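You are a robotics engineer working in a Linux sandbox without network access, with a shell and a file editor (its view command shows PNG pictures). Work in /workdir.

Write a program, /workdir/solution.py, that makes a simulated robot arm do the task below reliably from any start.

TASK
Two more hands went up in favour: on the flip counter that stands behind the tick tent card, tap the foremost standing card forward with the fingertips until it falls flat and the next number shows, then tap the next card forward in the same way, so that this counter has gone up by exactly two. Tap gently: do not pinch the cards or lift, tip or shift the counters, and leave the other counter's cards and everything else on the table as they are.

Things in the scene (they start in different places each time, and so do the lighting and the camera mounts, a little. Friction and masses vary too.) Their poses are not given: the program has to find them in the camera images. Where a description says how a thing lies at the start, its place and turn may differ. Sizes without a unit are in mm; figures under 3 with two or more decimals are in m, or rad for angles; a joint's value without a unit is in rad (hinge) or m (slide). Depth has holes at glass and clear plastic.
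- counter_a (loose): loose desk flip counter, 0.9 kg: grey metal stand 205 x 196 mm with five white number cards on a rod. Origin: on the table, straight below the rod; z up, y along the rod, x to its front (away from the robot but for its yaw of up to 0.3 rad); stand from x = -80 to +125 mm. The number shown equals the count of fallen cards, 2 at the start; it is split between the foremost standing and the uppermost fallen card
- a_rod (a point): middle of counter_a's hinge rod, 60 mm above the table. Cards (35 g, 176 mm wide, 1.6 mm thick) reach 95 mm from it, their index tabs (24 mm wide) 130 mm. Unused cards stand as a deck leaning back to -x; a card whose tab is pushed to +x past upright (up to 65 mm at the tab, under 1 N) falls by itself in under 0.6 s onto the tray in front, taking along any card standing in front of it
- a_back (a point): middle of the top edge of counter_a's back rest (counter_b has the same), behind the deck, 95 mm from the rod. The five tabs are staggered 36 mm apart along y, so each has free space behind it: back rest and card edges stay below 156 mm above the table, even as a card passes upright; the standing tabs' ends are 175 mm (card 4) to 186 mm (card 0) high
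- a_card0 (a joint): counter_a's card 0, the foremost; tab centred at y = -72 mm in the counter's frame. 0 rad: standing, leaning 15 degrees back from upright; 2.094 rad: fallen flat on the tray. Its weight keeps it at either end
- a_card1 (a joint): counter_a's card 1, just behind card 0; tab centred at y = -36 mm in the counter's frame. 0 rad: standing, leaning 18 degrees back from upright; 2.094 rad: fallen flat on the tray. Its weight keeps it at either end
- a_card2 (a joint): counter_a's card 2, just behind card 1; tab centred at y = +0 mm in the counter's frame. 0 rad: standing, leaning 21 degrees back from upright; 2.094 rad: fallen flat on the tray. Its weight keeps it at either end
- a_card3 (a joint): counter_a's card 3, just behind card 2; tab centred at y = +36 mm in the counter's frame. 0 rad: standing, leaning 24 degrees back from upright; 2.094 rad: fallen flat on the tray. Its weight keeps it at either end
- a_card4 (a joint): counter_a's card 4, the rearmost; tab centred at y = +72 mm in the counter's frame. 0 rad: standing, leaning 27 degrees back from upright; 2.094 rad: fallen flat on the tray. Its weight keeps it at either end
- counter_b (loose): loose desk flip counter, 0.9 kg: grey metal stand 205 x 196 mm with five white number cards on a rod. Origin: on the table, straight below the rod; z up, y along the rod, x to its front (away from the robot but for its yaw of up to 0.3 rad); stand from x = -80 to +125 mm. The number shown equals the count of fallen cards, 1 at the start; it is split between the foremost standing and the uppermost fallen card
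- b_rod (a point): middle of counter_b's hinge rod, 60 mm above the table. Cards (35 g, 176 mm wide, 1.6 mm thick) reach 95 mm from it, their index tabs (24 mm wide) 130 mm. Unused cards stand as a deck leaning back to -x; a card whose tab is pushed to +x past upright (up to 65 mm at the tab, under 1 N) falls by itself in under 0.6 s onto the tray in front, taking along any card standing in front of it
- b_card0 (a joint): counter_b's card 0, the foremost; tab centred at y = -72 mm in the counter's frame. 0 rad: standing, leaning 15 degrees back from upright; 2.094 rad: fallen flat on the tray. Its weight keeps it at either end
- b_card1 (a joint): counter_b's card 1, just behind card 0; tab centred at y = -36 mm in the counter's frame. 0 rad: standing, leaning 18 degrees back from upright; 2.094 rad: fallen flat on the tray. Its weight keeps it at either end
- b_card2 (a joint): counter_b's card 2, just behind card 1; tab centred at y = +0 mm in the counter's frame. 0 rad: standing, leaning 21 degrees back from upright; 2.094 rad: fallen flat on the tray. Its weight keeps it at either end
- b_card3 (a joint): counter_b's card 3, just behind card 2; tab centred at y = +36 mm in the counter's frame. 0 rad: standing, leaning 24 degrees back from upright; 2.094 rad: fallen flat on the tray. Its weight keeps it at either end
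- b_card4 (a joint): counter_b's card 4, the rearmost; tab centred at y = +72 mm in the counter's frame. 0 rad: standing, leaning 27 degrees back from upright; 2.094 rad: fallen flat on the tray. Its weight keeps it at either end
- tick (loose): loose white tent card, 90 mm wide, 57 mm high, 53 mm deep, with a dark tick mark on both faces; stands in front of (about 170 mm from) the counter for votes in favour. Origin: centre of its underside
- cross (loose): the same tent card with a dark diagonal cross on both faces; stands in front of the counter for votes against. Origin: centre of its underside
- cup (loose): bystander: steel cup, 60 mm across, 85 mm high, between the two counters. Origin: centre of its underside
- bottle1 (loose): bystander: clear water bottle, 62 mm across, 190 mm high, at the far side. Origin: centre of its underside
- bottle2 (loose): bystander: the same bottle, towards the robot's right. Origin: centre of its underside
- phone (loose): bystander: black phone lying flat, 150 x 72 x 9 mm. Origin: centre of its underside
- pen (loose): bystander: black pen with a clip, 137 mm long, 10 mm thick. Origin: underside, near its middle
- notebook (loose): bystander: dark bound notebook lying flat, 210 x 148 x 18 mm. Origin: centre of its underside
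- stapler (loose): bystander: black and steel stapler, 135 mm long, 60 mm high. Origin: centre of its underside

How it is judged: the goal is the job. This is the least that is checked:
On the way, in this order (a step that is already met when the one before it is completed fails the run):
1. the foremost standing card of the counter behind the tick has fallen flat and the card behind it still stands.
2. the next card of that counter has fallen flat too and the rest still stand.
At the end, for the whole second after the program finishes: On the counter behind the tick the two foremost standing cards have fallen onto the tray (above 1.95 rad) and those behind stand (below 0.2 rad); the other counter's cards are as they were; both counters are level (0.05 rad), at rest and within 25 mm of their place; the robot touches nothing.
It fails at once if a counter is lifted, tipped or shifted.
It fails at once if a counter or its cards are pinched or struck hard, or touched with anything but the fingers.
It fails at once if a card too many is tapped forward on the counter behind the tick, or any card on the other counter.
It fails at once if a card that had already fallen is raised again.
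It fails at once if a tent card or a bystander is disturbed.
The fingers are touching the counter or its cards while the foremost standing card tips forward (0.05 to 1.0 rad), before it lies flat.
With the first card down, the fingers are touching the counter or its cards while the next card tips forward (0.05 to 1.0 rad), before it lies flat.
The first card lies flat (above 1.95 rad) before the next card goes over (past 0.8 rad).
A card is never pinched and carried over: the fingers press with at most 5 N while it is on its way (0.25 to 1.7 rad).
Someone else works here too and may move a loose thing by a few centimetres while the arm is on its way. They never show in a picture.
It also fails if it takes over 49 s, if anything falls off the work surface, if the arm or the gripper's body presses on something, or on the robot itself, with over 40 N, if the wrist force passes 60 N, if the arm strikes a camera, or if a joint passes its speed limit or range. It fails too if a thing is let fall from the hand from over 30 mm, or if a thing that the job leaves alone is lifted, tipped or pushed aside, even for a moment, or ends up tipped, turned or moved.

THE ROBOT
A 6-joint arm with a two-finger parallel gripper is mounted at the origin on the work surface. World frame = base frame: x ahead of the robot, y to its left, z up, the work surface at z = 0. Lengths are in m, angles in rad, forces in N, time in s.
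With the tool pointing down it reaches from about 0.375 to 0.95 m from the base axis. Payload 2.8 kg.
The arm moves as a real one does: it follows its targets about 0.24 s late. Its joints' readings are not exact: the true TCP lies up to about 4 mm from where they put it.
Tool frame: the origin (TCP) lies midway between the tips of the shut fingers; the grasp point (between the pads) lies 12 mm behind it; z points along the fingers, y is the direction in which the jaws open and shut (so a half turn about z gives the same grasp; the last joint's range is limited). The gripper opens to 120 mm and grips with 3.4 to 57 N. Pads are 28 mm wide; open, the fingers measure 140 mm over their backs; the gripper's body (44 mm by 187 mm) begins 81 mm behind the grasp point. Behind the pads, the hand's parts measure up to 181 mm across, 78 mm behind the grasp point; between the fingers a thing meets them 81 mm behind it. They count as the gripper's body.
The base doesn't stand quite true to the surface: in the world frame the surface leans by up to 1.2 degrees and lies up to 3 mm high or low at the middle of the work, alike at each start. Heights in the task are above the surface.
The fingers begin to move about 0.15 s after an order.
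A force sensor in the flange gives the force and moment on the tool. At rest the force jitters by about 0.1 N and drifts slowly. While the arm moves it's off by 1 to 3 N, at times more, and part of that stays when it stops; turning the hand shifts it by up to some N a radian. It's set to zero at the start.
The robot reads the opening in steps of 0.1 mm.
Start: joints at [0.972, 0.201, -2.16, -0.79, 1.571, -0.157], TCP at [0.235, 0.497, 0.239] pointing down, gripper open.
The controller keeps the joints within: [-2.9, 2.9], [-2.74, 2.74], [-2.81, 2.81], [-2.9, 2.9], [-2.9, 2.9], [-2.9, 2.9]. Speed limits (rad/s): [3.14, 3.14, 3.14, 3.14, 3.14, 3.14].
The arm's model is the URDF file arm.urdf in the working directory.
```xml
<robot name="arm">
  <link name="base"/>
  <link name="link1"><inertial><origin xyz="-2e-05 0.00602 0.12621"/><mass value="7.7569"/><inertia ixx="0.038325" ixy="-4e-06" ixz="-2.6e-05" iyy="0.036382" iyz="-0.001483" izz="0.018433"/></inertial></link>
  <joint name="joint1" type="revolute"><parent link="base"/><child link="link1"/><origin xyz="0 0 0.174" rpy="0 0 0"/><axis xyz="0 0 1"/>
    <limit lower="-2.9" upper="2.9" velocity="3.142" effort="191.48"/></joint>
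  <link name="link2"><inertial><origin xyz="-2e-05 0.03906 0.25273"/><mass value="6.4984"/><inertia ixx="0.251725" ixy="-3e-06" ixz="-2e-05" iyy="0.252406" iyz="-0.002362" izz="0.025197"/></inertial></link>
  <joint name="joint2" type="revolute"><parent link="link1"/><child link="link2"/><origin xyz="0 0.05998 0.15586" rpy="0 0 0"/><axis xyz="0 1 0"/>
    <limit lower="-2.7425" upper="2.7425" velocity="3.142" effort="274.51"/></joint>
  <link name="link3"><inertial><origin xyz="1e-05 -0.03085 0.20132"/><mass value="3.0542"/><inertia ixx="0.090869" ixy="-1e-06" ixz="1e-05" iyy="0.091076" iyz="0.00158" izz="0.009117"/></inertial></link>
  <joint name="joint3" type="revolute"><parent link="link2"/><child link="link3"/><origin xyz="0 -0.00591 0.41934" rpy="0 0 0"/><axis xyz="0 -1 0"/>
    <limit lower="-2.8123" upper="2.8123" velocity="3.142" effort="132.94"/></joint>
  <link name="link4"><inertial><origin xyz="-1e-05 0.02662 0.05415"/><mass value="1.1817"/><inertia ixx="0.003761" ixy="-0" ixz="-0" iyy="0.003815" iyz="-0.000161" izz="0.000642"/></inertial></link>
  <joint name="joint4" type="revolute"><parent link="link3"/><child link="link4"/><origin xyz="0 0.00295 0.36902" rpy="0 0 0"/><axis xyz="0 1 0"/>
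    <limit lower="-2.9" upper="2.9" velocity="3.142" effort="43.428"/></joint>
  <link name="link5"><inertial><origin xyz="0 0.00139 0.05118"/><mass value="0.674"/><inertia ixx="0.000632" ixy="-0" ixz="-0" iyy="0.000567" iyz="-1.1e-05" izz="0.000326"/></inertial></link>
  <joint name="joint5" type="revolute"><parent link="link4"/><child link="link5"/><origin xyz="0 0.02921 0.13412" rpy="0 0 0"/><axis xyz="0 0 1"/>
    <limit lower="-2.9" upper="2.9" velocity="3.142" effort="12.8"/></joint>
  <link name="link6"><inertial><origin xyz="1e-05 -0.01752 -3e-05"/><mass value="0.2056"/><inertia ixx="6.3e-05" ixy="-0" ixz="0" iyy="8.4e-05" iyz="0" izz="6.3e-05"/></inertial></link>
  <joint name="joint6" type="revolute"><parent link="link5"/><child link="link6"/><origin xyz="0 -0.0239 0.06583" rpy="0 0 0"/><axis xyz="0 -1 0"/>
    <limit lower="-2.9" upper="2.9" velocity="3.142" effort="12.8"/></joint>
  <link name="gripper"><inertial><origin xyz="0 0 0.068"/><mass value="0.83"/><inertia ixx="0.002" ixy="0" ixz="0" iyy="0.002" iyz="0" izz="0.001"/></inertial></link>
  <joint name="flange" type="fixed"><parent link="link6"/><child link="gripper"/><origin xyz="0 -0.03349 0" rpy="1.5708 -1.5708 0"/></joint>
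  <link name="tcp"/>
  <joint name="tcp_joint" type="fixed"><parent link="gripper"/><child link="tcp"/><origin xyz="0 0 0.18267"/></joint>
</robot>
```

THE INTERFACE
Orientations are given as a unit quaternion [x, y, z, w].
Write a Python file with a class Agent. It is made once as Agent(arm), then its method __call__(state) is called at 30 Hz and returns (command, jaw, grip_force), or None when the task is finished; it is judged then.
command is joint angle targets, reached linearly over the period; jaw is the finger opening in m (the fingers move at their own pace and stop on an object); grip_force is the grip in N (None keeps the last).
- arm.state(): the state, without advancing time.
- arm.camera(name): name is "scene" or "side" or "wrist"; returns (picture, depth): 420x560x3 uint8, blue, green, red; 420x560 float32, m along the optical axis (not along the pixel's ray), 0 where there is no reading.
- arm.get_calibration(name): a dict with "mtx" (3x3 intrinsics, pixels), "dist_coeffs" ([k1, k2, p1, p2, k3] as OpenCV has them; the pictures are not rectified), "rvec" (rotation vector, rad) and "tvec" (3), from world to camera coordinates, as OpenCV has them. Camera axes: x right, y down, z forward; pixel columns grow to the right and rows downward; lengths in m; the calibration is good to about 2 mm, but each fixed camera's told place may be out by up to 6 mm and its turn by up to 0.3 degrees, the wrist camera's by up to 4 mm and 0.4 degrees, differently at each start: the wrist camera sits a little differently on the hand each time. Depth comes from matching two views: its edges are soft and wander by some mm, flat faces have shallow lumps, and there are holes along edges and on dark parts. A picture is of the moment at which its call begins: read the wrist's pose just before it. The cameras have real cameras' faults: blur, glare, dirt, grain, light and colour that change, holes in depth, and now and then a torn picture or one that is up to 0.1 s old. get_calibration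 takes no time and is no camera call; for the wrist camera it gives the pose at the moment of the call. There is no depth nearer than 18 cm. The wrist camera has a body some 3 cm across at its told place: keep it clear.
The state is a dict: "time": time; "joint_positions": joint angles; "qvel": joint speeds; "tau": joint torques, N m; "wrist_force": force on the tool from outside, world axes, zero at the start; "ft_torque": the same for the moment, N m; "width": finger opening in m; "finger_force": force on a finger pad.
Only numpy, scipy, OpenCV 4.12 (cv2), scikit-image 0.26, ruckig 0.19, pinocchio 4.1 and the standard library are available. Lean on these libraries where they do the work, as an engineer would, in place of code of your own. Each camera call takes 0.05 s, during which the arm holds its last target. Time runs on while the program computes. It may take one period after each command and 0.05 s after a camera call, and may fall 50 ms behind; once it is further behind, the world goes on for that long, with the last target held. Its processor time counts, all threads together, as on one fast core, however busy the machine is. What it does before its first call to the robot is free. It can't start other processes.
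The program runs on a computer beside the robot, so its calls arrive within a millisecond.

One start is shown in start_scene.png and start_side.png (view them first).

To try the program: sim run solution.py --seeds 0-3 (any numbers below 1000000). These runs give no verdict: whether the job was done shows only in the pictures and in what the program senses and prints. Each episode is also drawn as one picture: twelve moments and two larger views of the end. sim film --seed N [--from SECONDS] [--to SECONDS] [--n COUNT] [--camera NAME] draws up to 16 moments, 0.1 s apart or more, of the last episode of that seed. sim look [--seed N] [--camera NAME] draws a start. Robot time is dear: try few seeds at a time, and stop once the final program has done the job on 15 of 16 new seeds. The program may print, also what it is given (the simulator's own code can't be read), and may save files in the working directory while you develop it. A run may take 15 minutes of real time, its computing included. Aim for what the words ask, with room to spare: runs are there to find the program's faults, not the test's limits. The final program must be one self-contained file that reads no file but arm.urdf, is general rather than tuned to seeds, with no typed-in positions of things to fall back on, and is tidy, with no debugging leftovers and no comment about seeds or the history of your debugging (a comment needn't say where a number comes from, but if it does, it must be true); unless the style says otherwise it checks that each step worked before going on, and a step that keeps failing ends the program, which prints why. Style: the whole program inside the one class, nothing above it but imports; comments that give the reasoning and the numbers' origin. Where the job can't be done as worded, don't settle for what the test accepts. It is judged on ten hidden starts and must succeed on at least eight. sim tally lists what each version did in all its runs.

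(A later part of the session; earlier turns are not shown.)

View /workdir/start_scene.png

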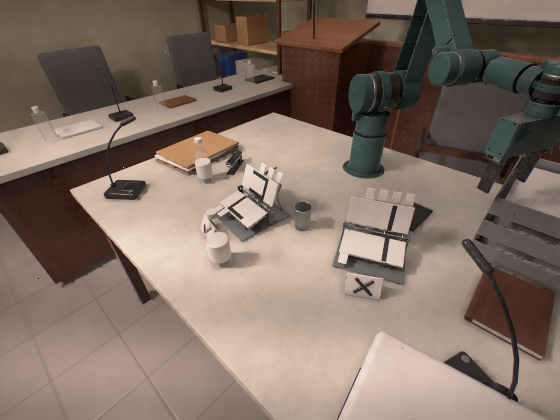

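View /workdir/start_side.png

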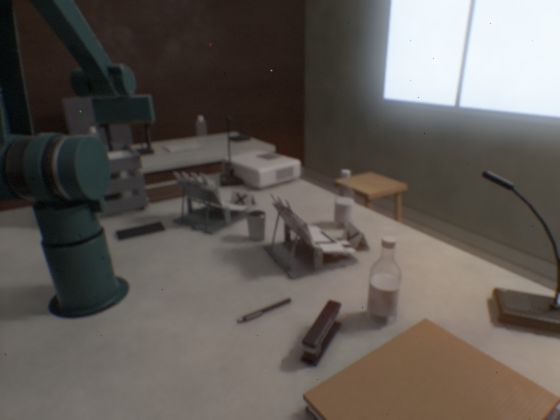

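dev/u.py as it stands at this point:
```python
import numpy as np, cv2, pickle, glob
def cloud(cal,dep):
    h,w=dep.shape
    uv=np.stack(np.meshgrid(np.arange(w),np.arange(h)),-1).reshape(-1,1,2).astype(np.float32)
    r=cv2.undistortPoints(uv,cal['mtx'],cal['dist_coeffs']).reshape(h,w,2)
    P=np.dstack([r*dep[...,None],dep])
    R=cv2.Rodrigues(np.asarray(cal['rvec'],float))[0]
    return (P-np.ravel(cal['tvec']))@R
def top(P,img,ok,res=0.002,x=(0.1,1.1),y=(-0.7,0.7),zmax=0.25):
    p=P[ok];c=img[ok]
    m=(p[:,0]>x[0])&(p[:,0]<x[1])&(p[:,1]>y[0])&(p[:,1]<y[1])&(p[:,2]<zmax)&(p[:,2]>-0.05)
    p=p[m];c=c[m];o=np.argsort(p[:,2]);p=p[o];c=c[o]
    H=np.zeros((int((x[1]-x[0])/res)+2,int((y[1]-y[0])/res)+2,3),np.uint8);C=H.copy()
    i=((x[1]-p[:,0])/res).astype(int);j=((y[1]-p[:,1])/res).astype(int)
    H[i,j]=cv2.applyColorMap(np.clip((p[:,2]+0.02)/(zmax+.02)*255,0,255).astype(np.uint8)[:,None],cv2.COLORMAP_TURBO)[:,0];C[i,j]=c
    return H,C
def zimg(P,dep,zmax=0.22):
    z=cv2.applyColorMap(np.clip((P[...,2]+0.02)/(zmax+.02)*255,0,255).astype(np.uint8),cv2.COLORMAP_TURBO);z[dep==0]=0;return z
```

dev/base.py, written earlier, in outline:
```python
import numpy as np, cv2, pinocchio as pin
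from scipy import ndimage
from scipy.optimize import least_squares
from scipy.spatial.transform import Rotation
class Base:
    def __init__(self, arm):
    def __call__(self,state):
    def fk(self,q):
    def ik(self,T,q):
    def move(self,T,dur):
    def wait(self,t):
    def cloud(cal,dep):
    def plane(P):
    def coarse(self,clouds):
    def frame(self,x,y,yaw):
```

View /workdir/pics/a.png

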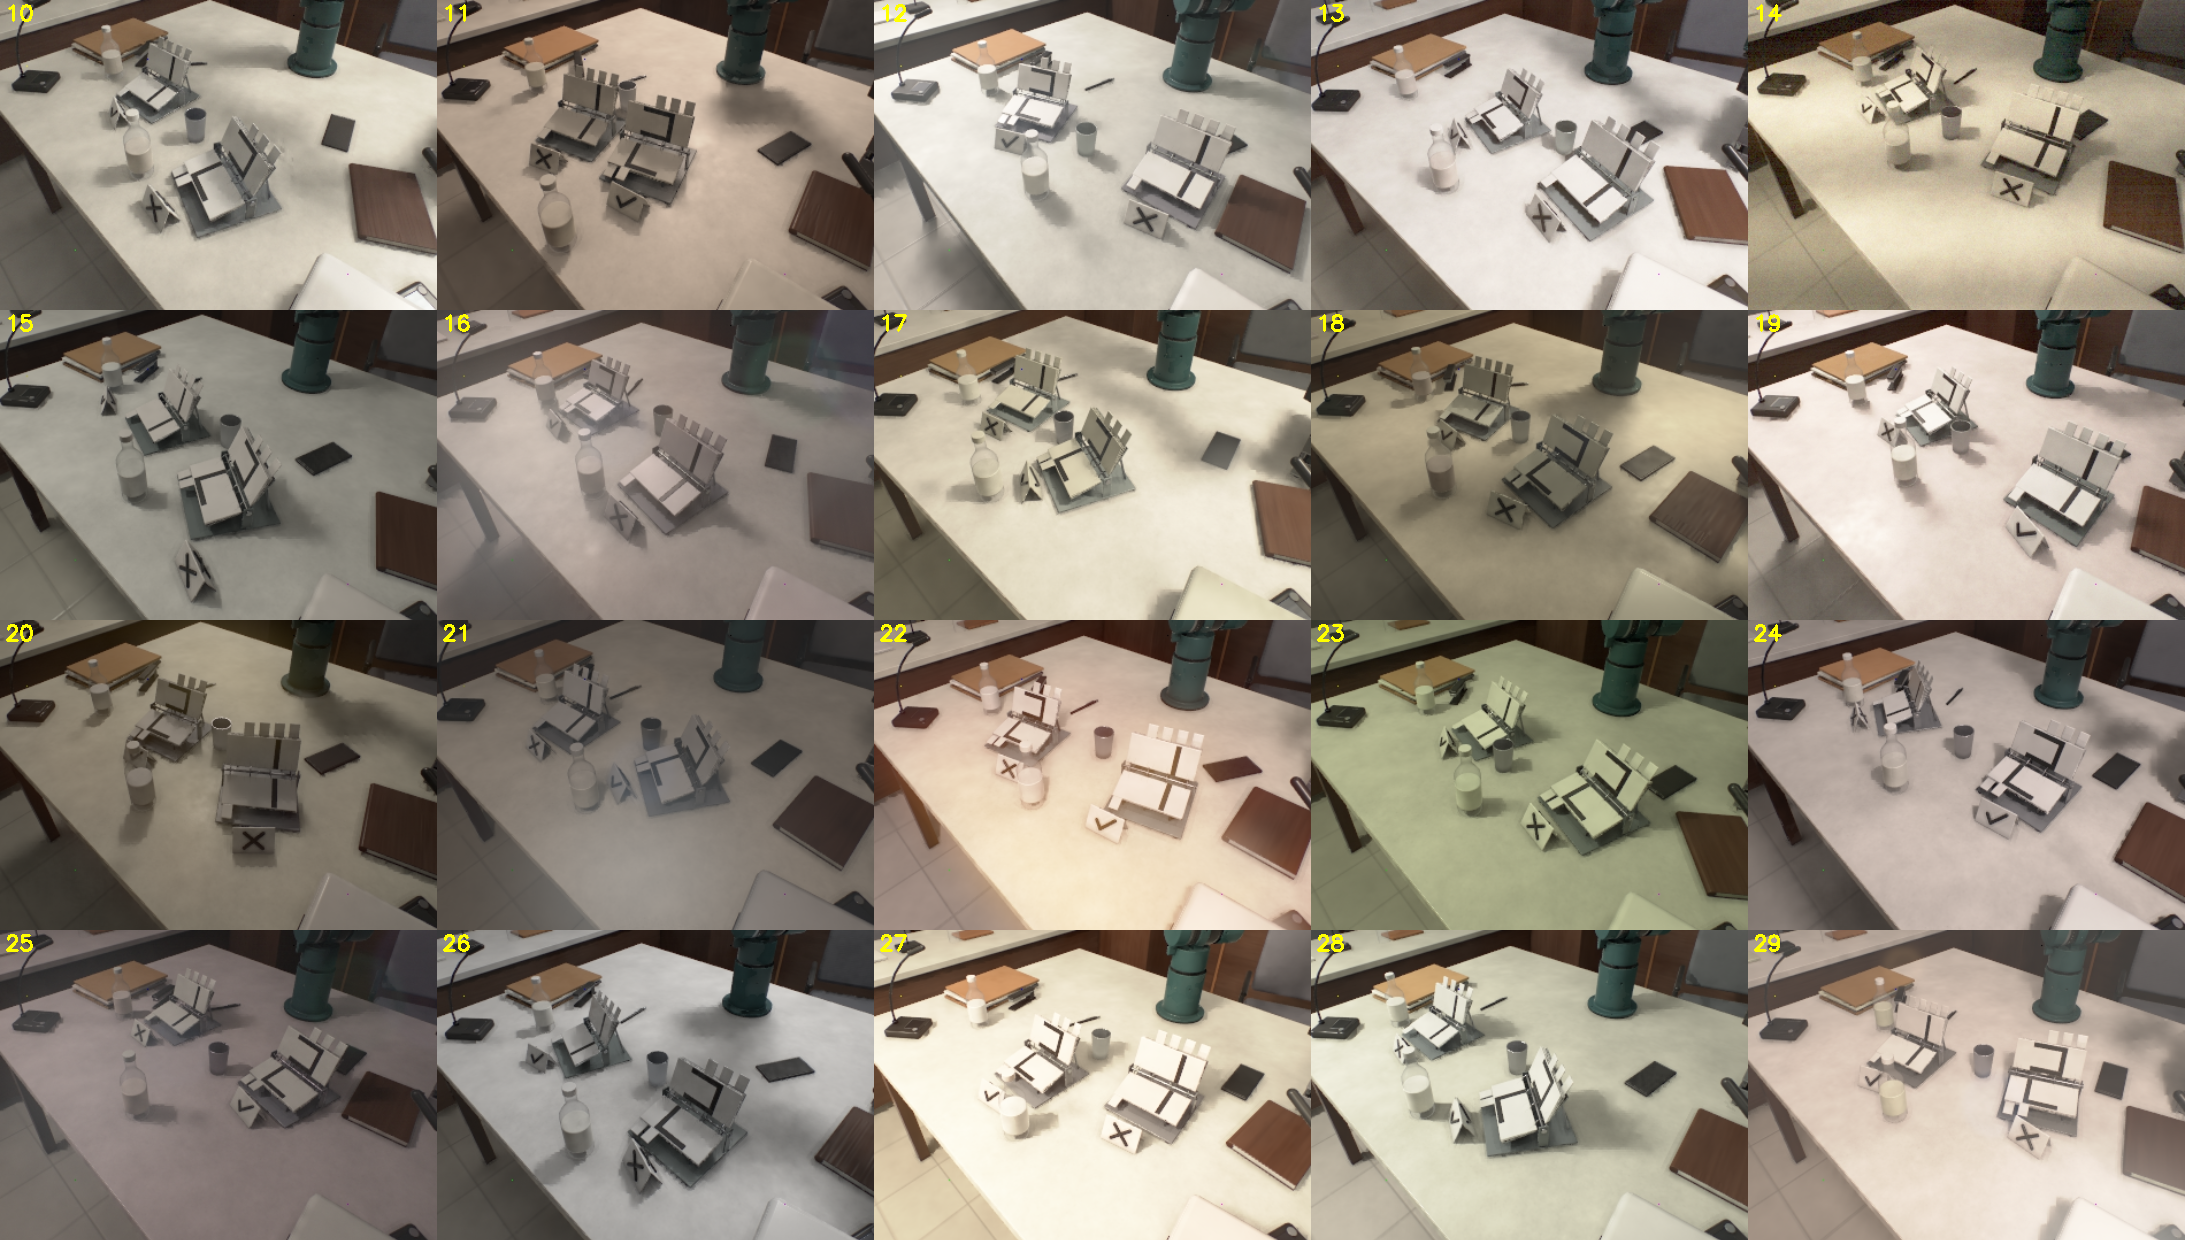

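```bash
cd /workdir; cat > dev/t2.py <<'E'
from u import *
from base import *
b=Base(None);rows=[];faces=[]
for f in sorted(glob.glob('data/c1*')):
    d=pickle.load(open(f,'rb'));b.table=d['table'];row=[]
    for i in (0,1):
        F=b.frame(*d['o'][i][1:])
        P=np.vstack([b.cloud(d[k+str(i)][0],d[k+str(i)][2]) for k in ['top','hov']]);P=(P-F[:3,3])@F[:3,:3]
        c=b.plane(P[::5]);print('table',c.round(4));P[:,2]-=P[:,:2]@c[:2]+c[2]
        k=(abs(P[:,1])<0.07)&(P[:,2]>0.08)&(P[:,2]<0.13)&(abs(P[:,0]+.02)<0.04);a=np.linalg.lstsq(np.c_[P[k,1],P[k,2]-.06,np.ones(k.sum())],P[k,0],rcond=None)[0]
        P[:,0]-=a[2];P[:,:2]=P[:,:2]@np.array([[np.cos(a[0]),np.sin(a[0])],[-np.sin(a[0]),np.cos(a[0])]])
        print(np.degrees(np.arctan(a[:2])),a[2])
        P=P[abs(P[:,1])<0.1];im=np.zeros((660,720,3),np.uint8)
        for x in np.arange(-0.1,0.14,0.02):cv2.line(im,(int((x+.1)*3000),0),(int((x+.1)*3000),660),(60,60,60))
        for z in np.arange(0,0.21,0.02):cv2.line(im,(0,int((.2-z)*3000)),(720,int((.2-z)*3000)),(60,60,60))
        u=((P[:,0]+.1)*3000).astype(int);v=((.2-P[:,2])*3000).astype(int);k=(u>=0)&(u<720)&(v>=0)&(v<660)
        im[v[k],u[k]]=cv2.applyColorMap(((P[k,1]+.1)*1270).astype(np.uint8)[:,None],cv2.COLORMAP_TURBO)[:,0]
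        for n in range(5):
            for an in (-15-3*n,105-3*n):
                t=np.radians(an);cv2.circle(im,(int((.1+.13*np.sin(t))*3000),int((.14-.13*np.cos(t))*3000)),4,(255,255,255))
        row.append(im)
    rows.append(np.vstack(row))
cv2.imwrite('pics/a.png',np.hstack(rows))
E
python dev/t2.py
```

View /workdir/pics/a.png

```text
table [-0.0016 -0.001  -0.0074]
[  2.10364265 -21.16249731] -0.001685420431355944
table [-0.0008  0.0042 -0.008 ]
[  1.79192437 -18.04016533] -0.004360276036670163
table [-0.0031 -0.0018 -0.0095]
[  1.11852357 -21.14647379] 0.0043434903919107315
table [-0.0035  0.0029 -0.009 ]
[  3.50152818 -17.77087317] 0.0019899092282814612
table [-0.0078  0.004  -0.0008]
[  6.307349   -17.58569039] -0.001159999377933263
table [-0.0077  0.0057 -0.0016]
[  1.78710572 -20.72894863] -0.0032521777705836197
```

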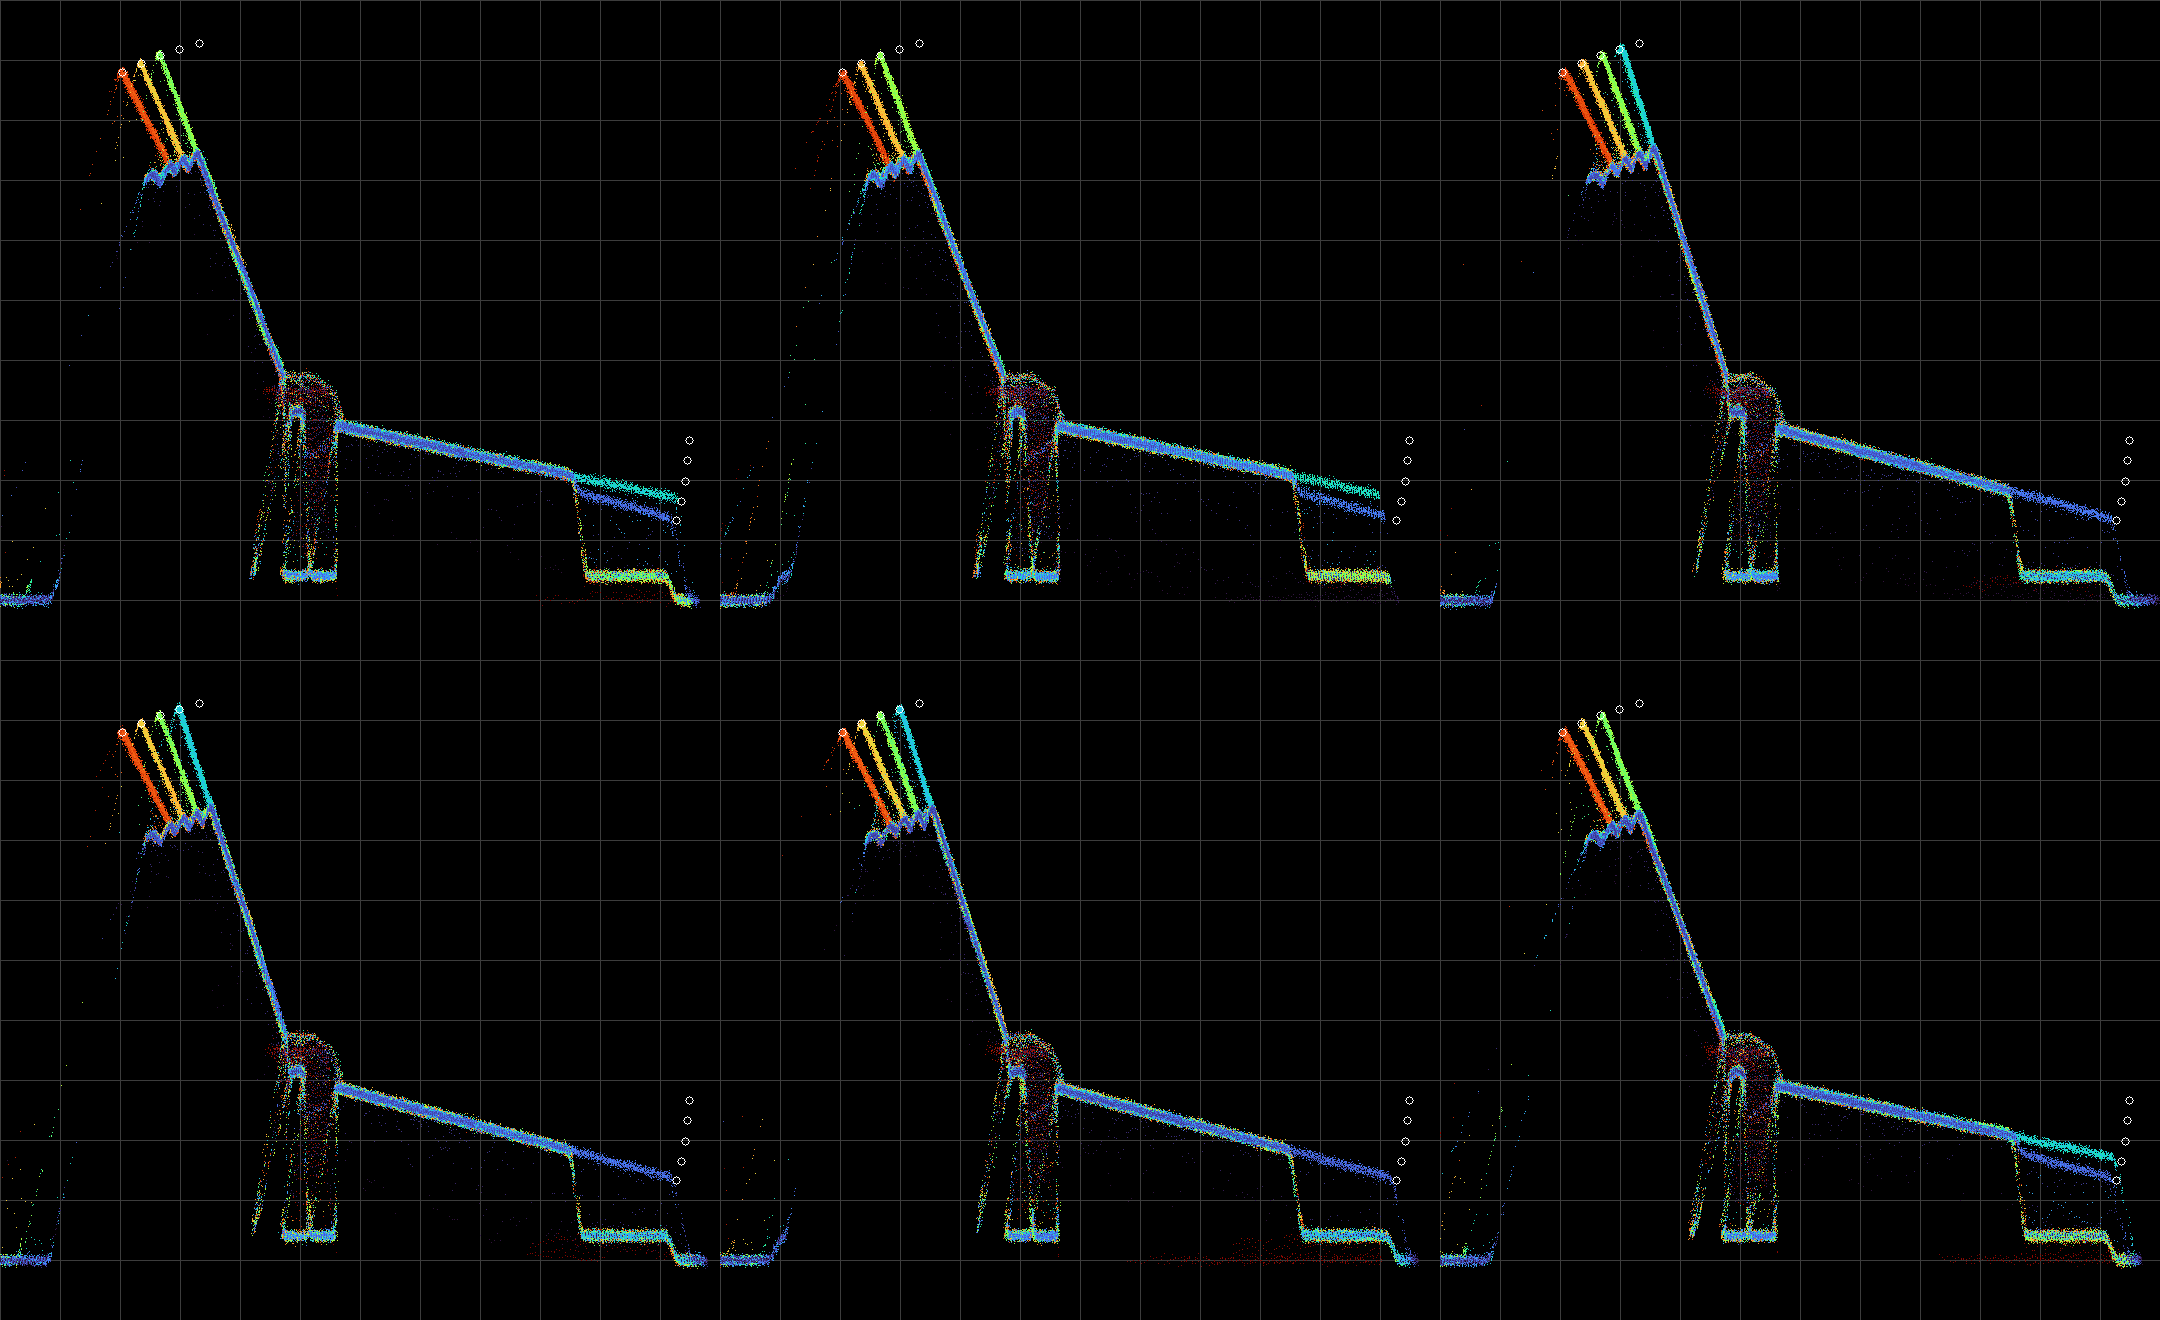

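```bash
cd /workdir; cat > dev/t3.py <<'E'
from u import *
from base import *
b=Base(None);faces=[]
for f in sorted(glob.glob('data/c1*')):
    d=pickle.load(open(f,'rb'));b.table=d['table']
    for i in '01':
        cal,img,dep=d['far'+i][:3];P=b.cloud(cal,dep);c=b.plane(P[::5]);b.table=c;P[:,2]-=P[:,:2]@c[:2]+c[2]
        H=P[P[:,2]>0.035];ij=((H[:,:2]-H[:,:2].min(0))/0.004).astype(int);G=np.zeros(ij.max(0)+1,int);np.add.at(G,tuple(ij.T),1)
        L,n=ndimage.label(G>=3,np.ones((3,3)));l=L[tuple(ij.T)]
        for k in range(1,n+1):
            R=H[l==k]
            if len(R)<100:continue
            (x,y),(w,h),a=cv2.minAreaRect((R[:,:2]*1000).astype(np.float32));print(f[-8:],i,len(R),round(x),round(y),round(w),round(h),np.percentile(R[:,2],98).round(3))
            if not(65<max(w,h)<110 and min(w,h)<45 and R[:,2].max()<0.07):continue
            yaw=np.radians(a)+(np.pi/2 if w>h else 0);yaw=(yaw+np.pi/2)%np.pi-np.pi/2
            p=np.array([x/1000,y/1000,yaw]);N=P[(np.hypot(*(P[:,:2]-p[:2]).T)<0.045)&(P[:,2]>0.015)]
            def res(e):
                u=(N[:,:2]-p[:2])@[np.cos(p[2]+e[1]),np.sin(p[2]+e[1])]-e[0];return abs(u)-0.0265*(1-N[:,2]/0.057)
            s=least_squares(res,[0,0],loss='cauchy',f_scale=0.002,x_scale=[0.01,0.2]);print('  fit',s.x,np.median(abs(s.fun)))
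            yaw+=s.x[1];F=b.frame(p[0]+s.x[0]*np.cos(yaw),p[1]+s.x[0]*np.sin(yaw),yaw)
            t,v=np.meshgrid(np.arange(68,-5,-.25)/63,np.arange(-50,50,.25)/1000,indexing='ij')
            X=np.stack([0.0265*(1-t),v,0.057*t],-1).reshape(-1,3)@F[:3,:3].T+F[:3,3]
            uv=cv2.projectPoints(X,cal['rvec'],cal['tvec'],cal['mtx'],cal['dist_coeffs'])[0].reshape(t.shape+(2,)).astype(np.float32)
            im=cv2.normalize(cv2.remap(img,uv,None,1),None,0,255,cv2.NORM_MINMAX)
            for x in range(0,400,40):cv2.line(im,(x,0),(x,300),(0,0,255) if x==200 else (255,100,0))
            for y in range(32,292,40):cv2.line(im,(0,y),(400,y),(255,100,0))
            faces.append(im)
cv2.imwrite('pics/a.png',np.hstack(faces))
E
python dev/t3.py
```

View /workdir/pics/a.png

```text
0359.pkl 0 12096 557 276 214 135 0.098
0359.pkl 0 3455 520 50 61 58 0.085
0359.pkl 0 2642 669 281 30 91 0.058
  fit [0.00018352 0.03287457] 0.0007683373081961917
0359.pkl 0 9432 730 478 71 86 0.096
0359.pkl 1 273 314 -546 64 17 0.046
0359.pkl 1 1701 420 -469 134 30 0.059
0359.pkl 1 11154 526 -127 131 187 0.106
0359.pkl 1 3251 523 52 58 60 0.085
0359.pkl 1 2313 662 -103 93 28 0.058
  fit [-0.00057175  0.09390574] 0.0006727937371930727
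0359.pkl 1 1133 752 -28 12 28 0.192
1137.pkl 0 14252 582 307 215 141 0.12
1137.pkl 0 1776 569 58 55 37 0.085
1137.pkl 0 2660 699 316 31 90 0.058
  fit [-2.11125224e-06 -7.78582431e-02] 0.0008335677209996002
1137.pkl 0 17374 742 501 109 122 0.096
1137.pkl 1 13517 578 -128 187 141 0.13
1137.pkl 1 3338 570 49 59 61 0.085
1137.pkl 1 2550 730 -123 91 30 0.057
  fit [-1.55151436e-05 -3.45639045e-02] 0.0007624647103406604
1137.pkl 1 1743 782 24 59 22 0.09
1137.pkl 1 1115 776 38 14 33 0.191
1584.pkl 0 3701 247 522 102 49 0.136
1584.pkl 0 13064 500 328 134 198 0.096
1584.pkl 0 2264 733 224 29 88 0.058
  fit [-0.00092708  0.02886815] 0.0009884524824869166
1584.pkl 1 2871 463 -589 238 55 0.047
1584.pkl 1 405 389 -545 55 27 0.047
1584.pkl 1 544 430 -438 41 27 0.06
1584.pkl 1 2328 567 -456 36 66 0.09
1584.pkl 1 353 560 -458 13 26 0.187
1584.pkl 1 13986 676 -242 213 142 0.118
1584.pkl 1 3915 653 -7 58 61 0.085
1584.pkl 1 3033 804 -25 32 91 0.058
  fit [0.000448   0.05528269] 0.0009965593999984503
```

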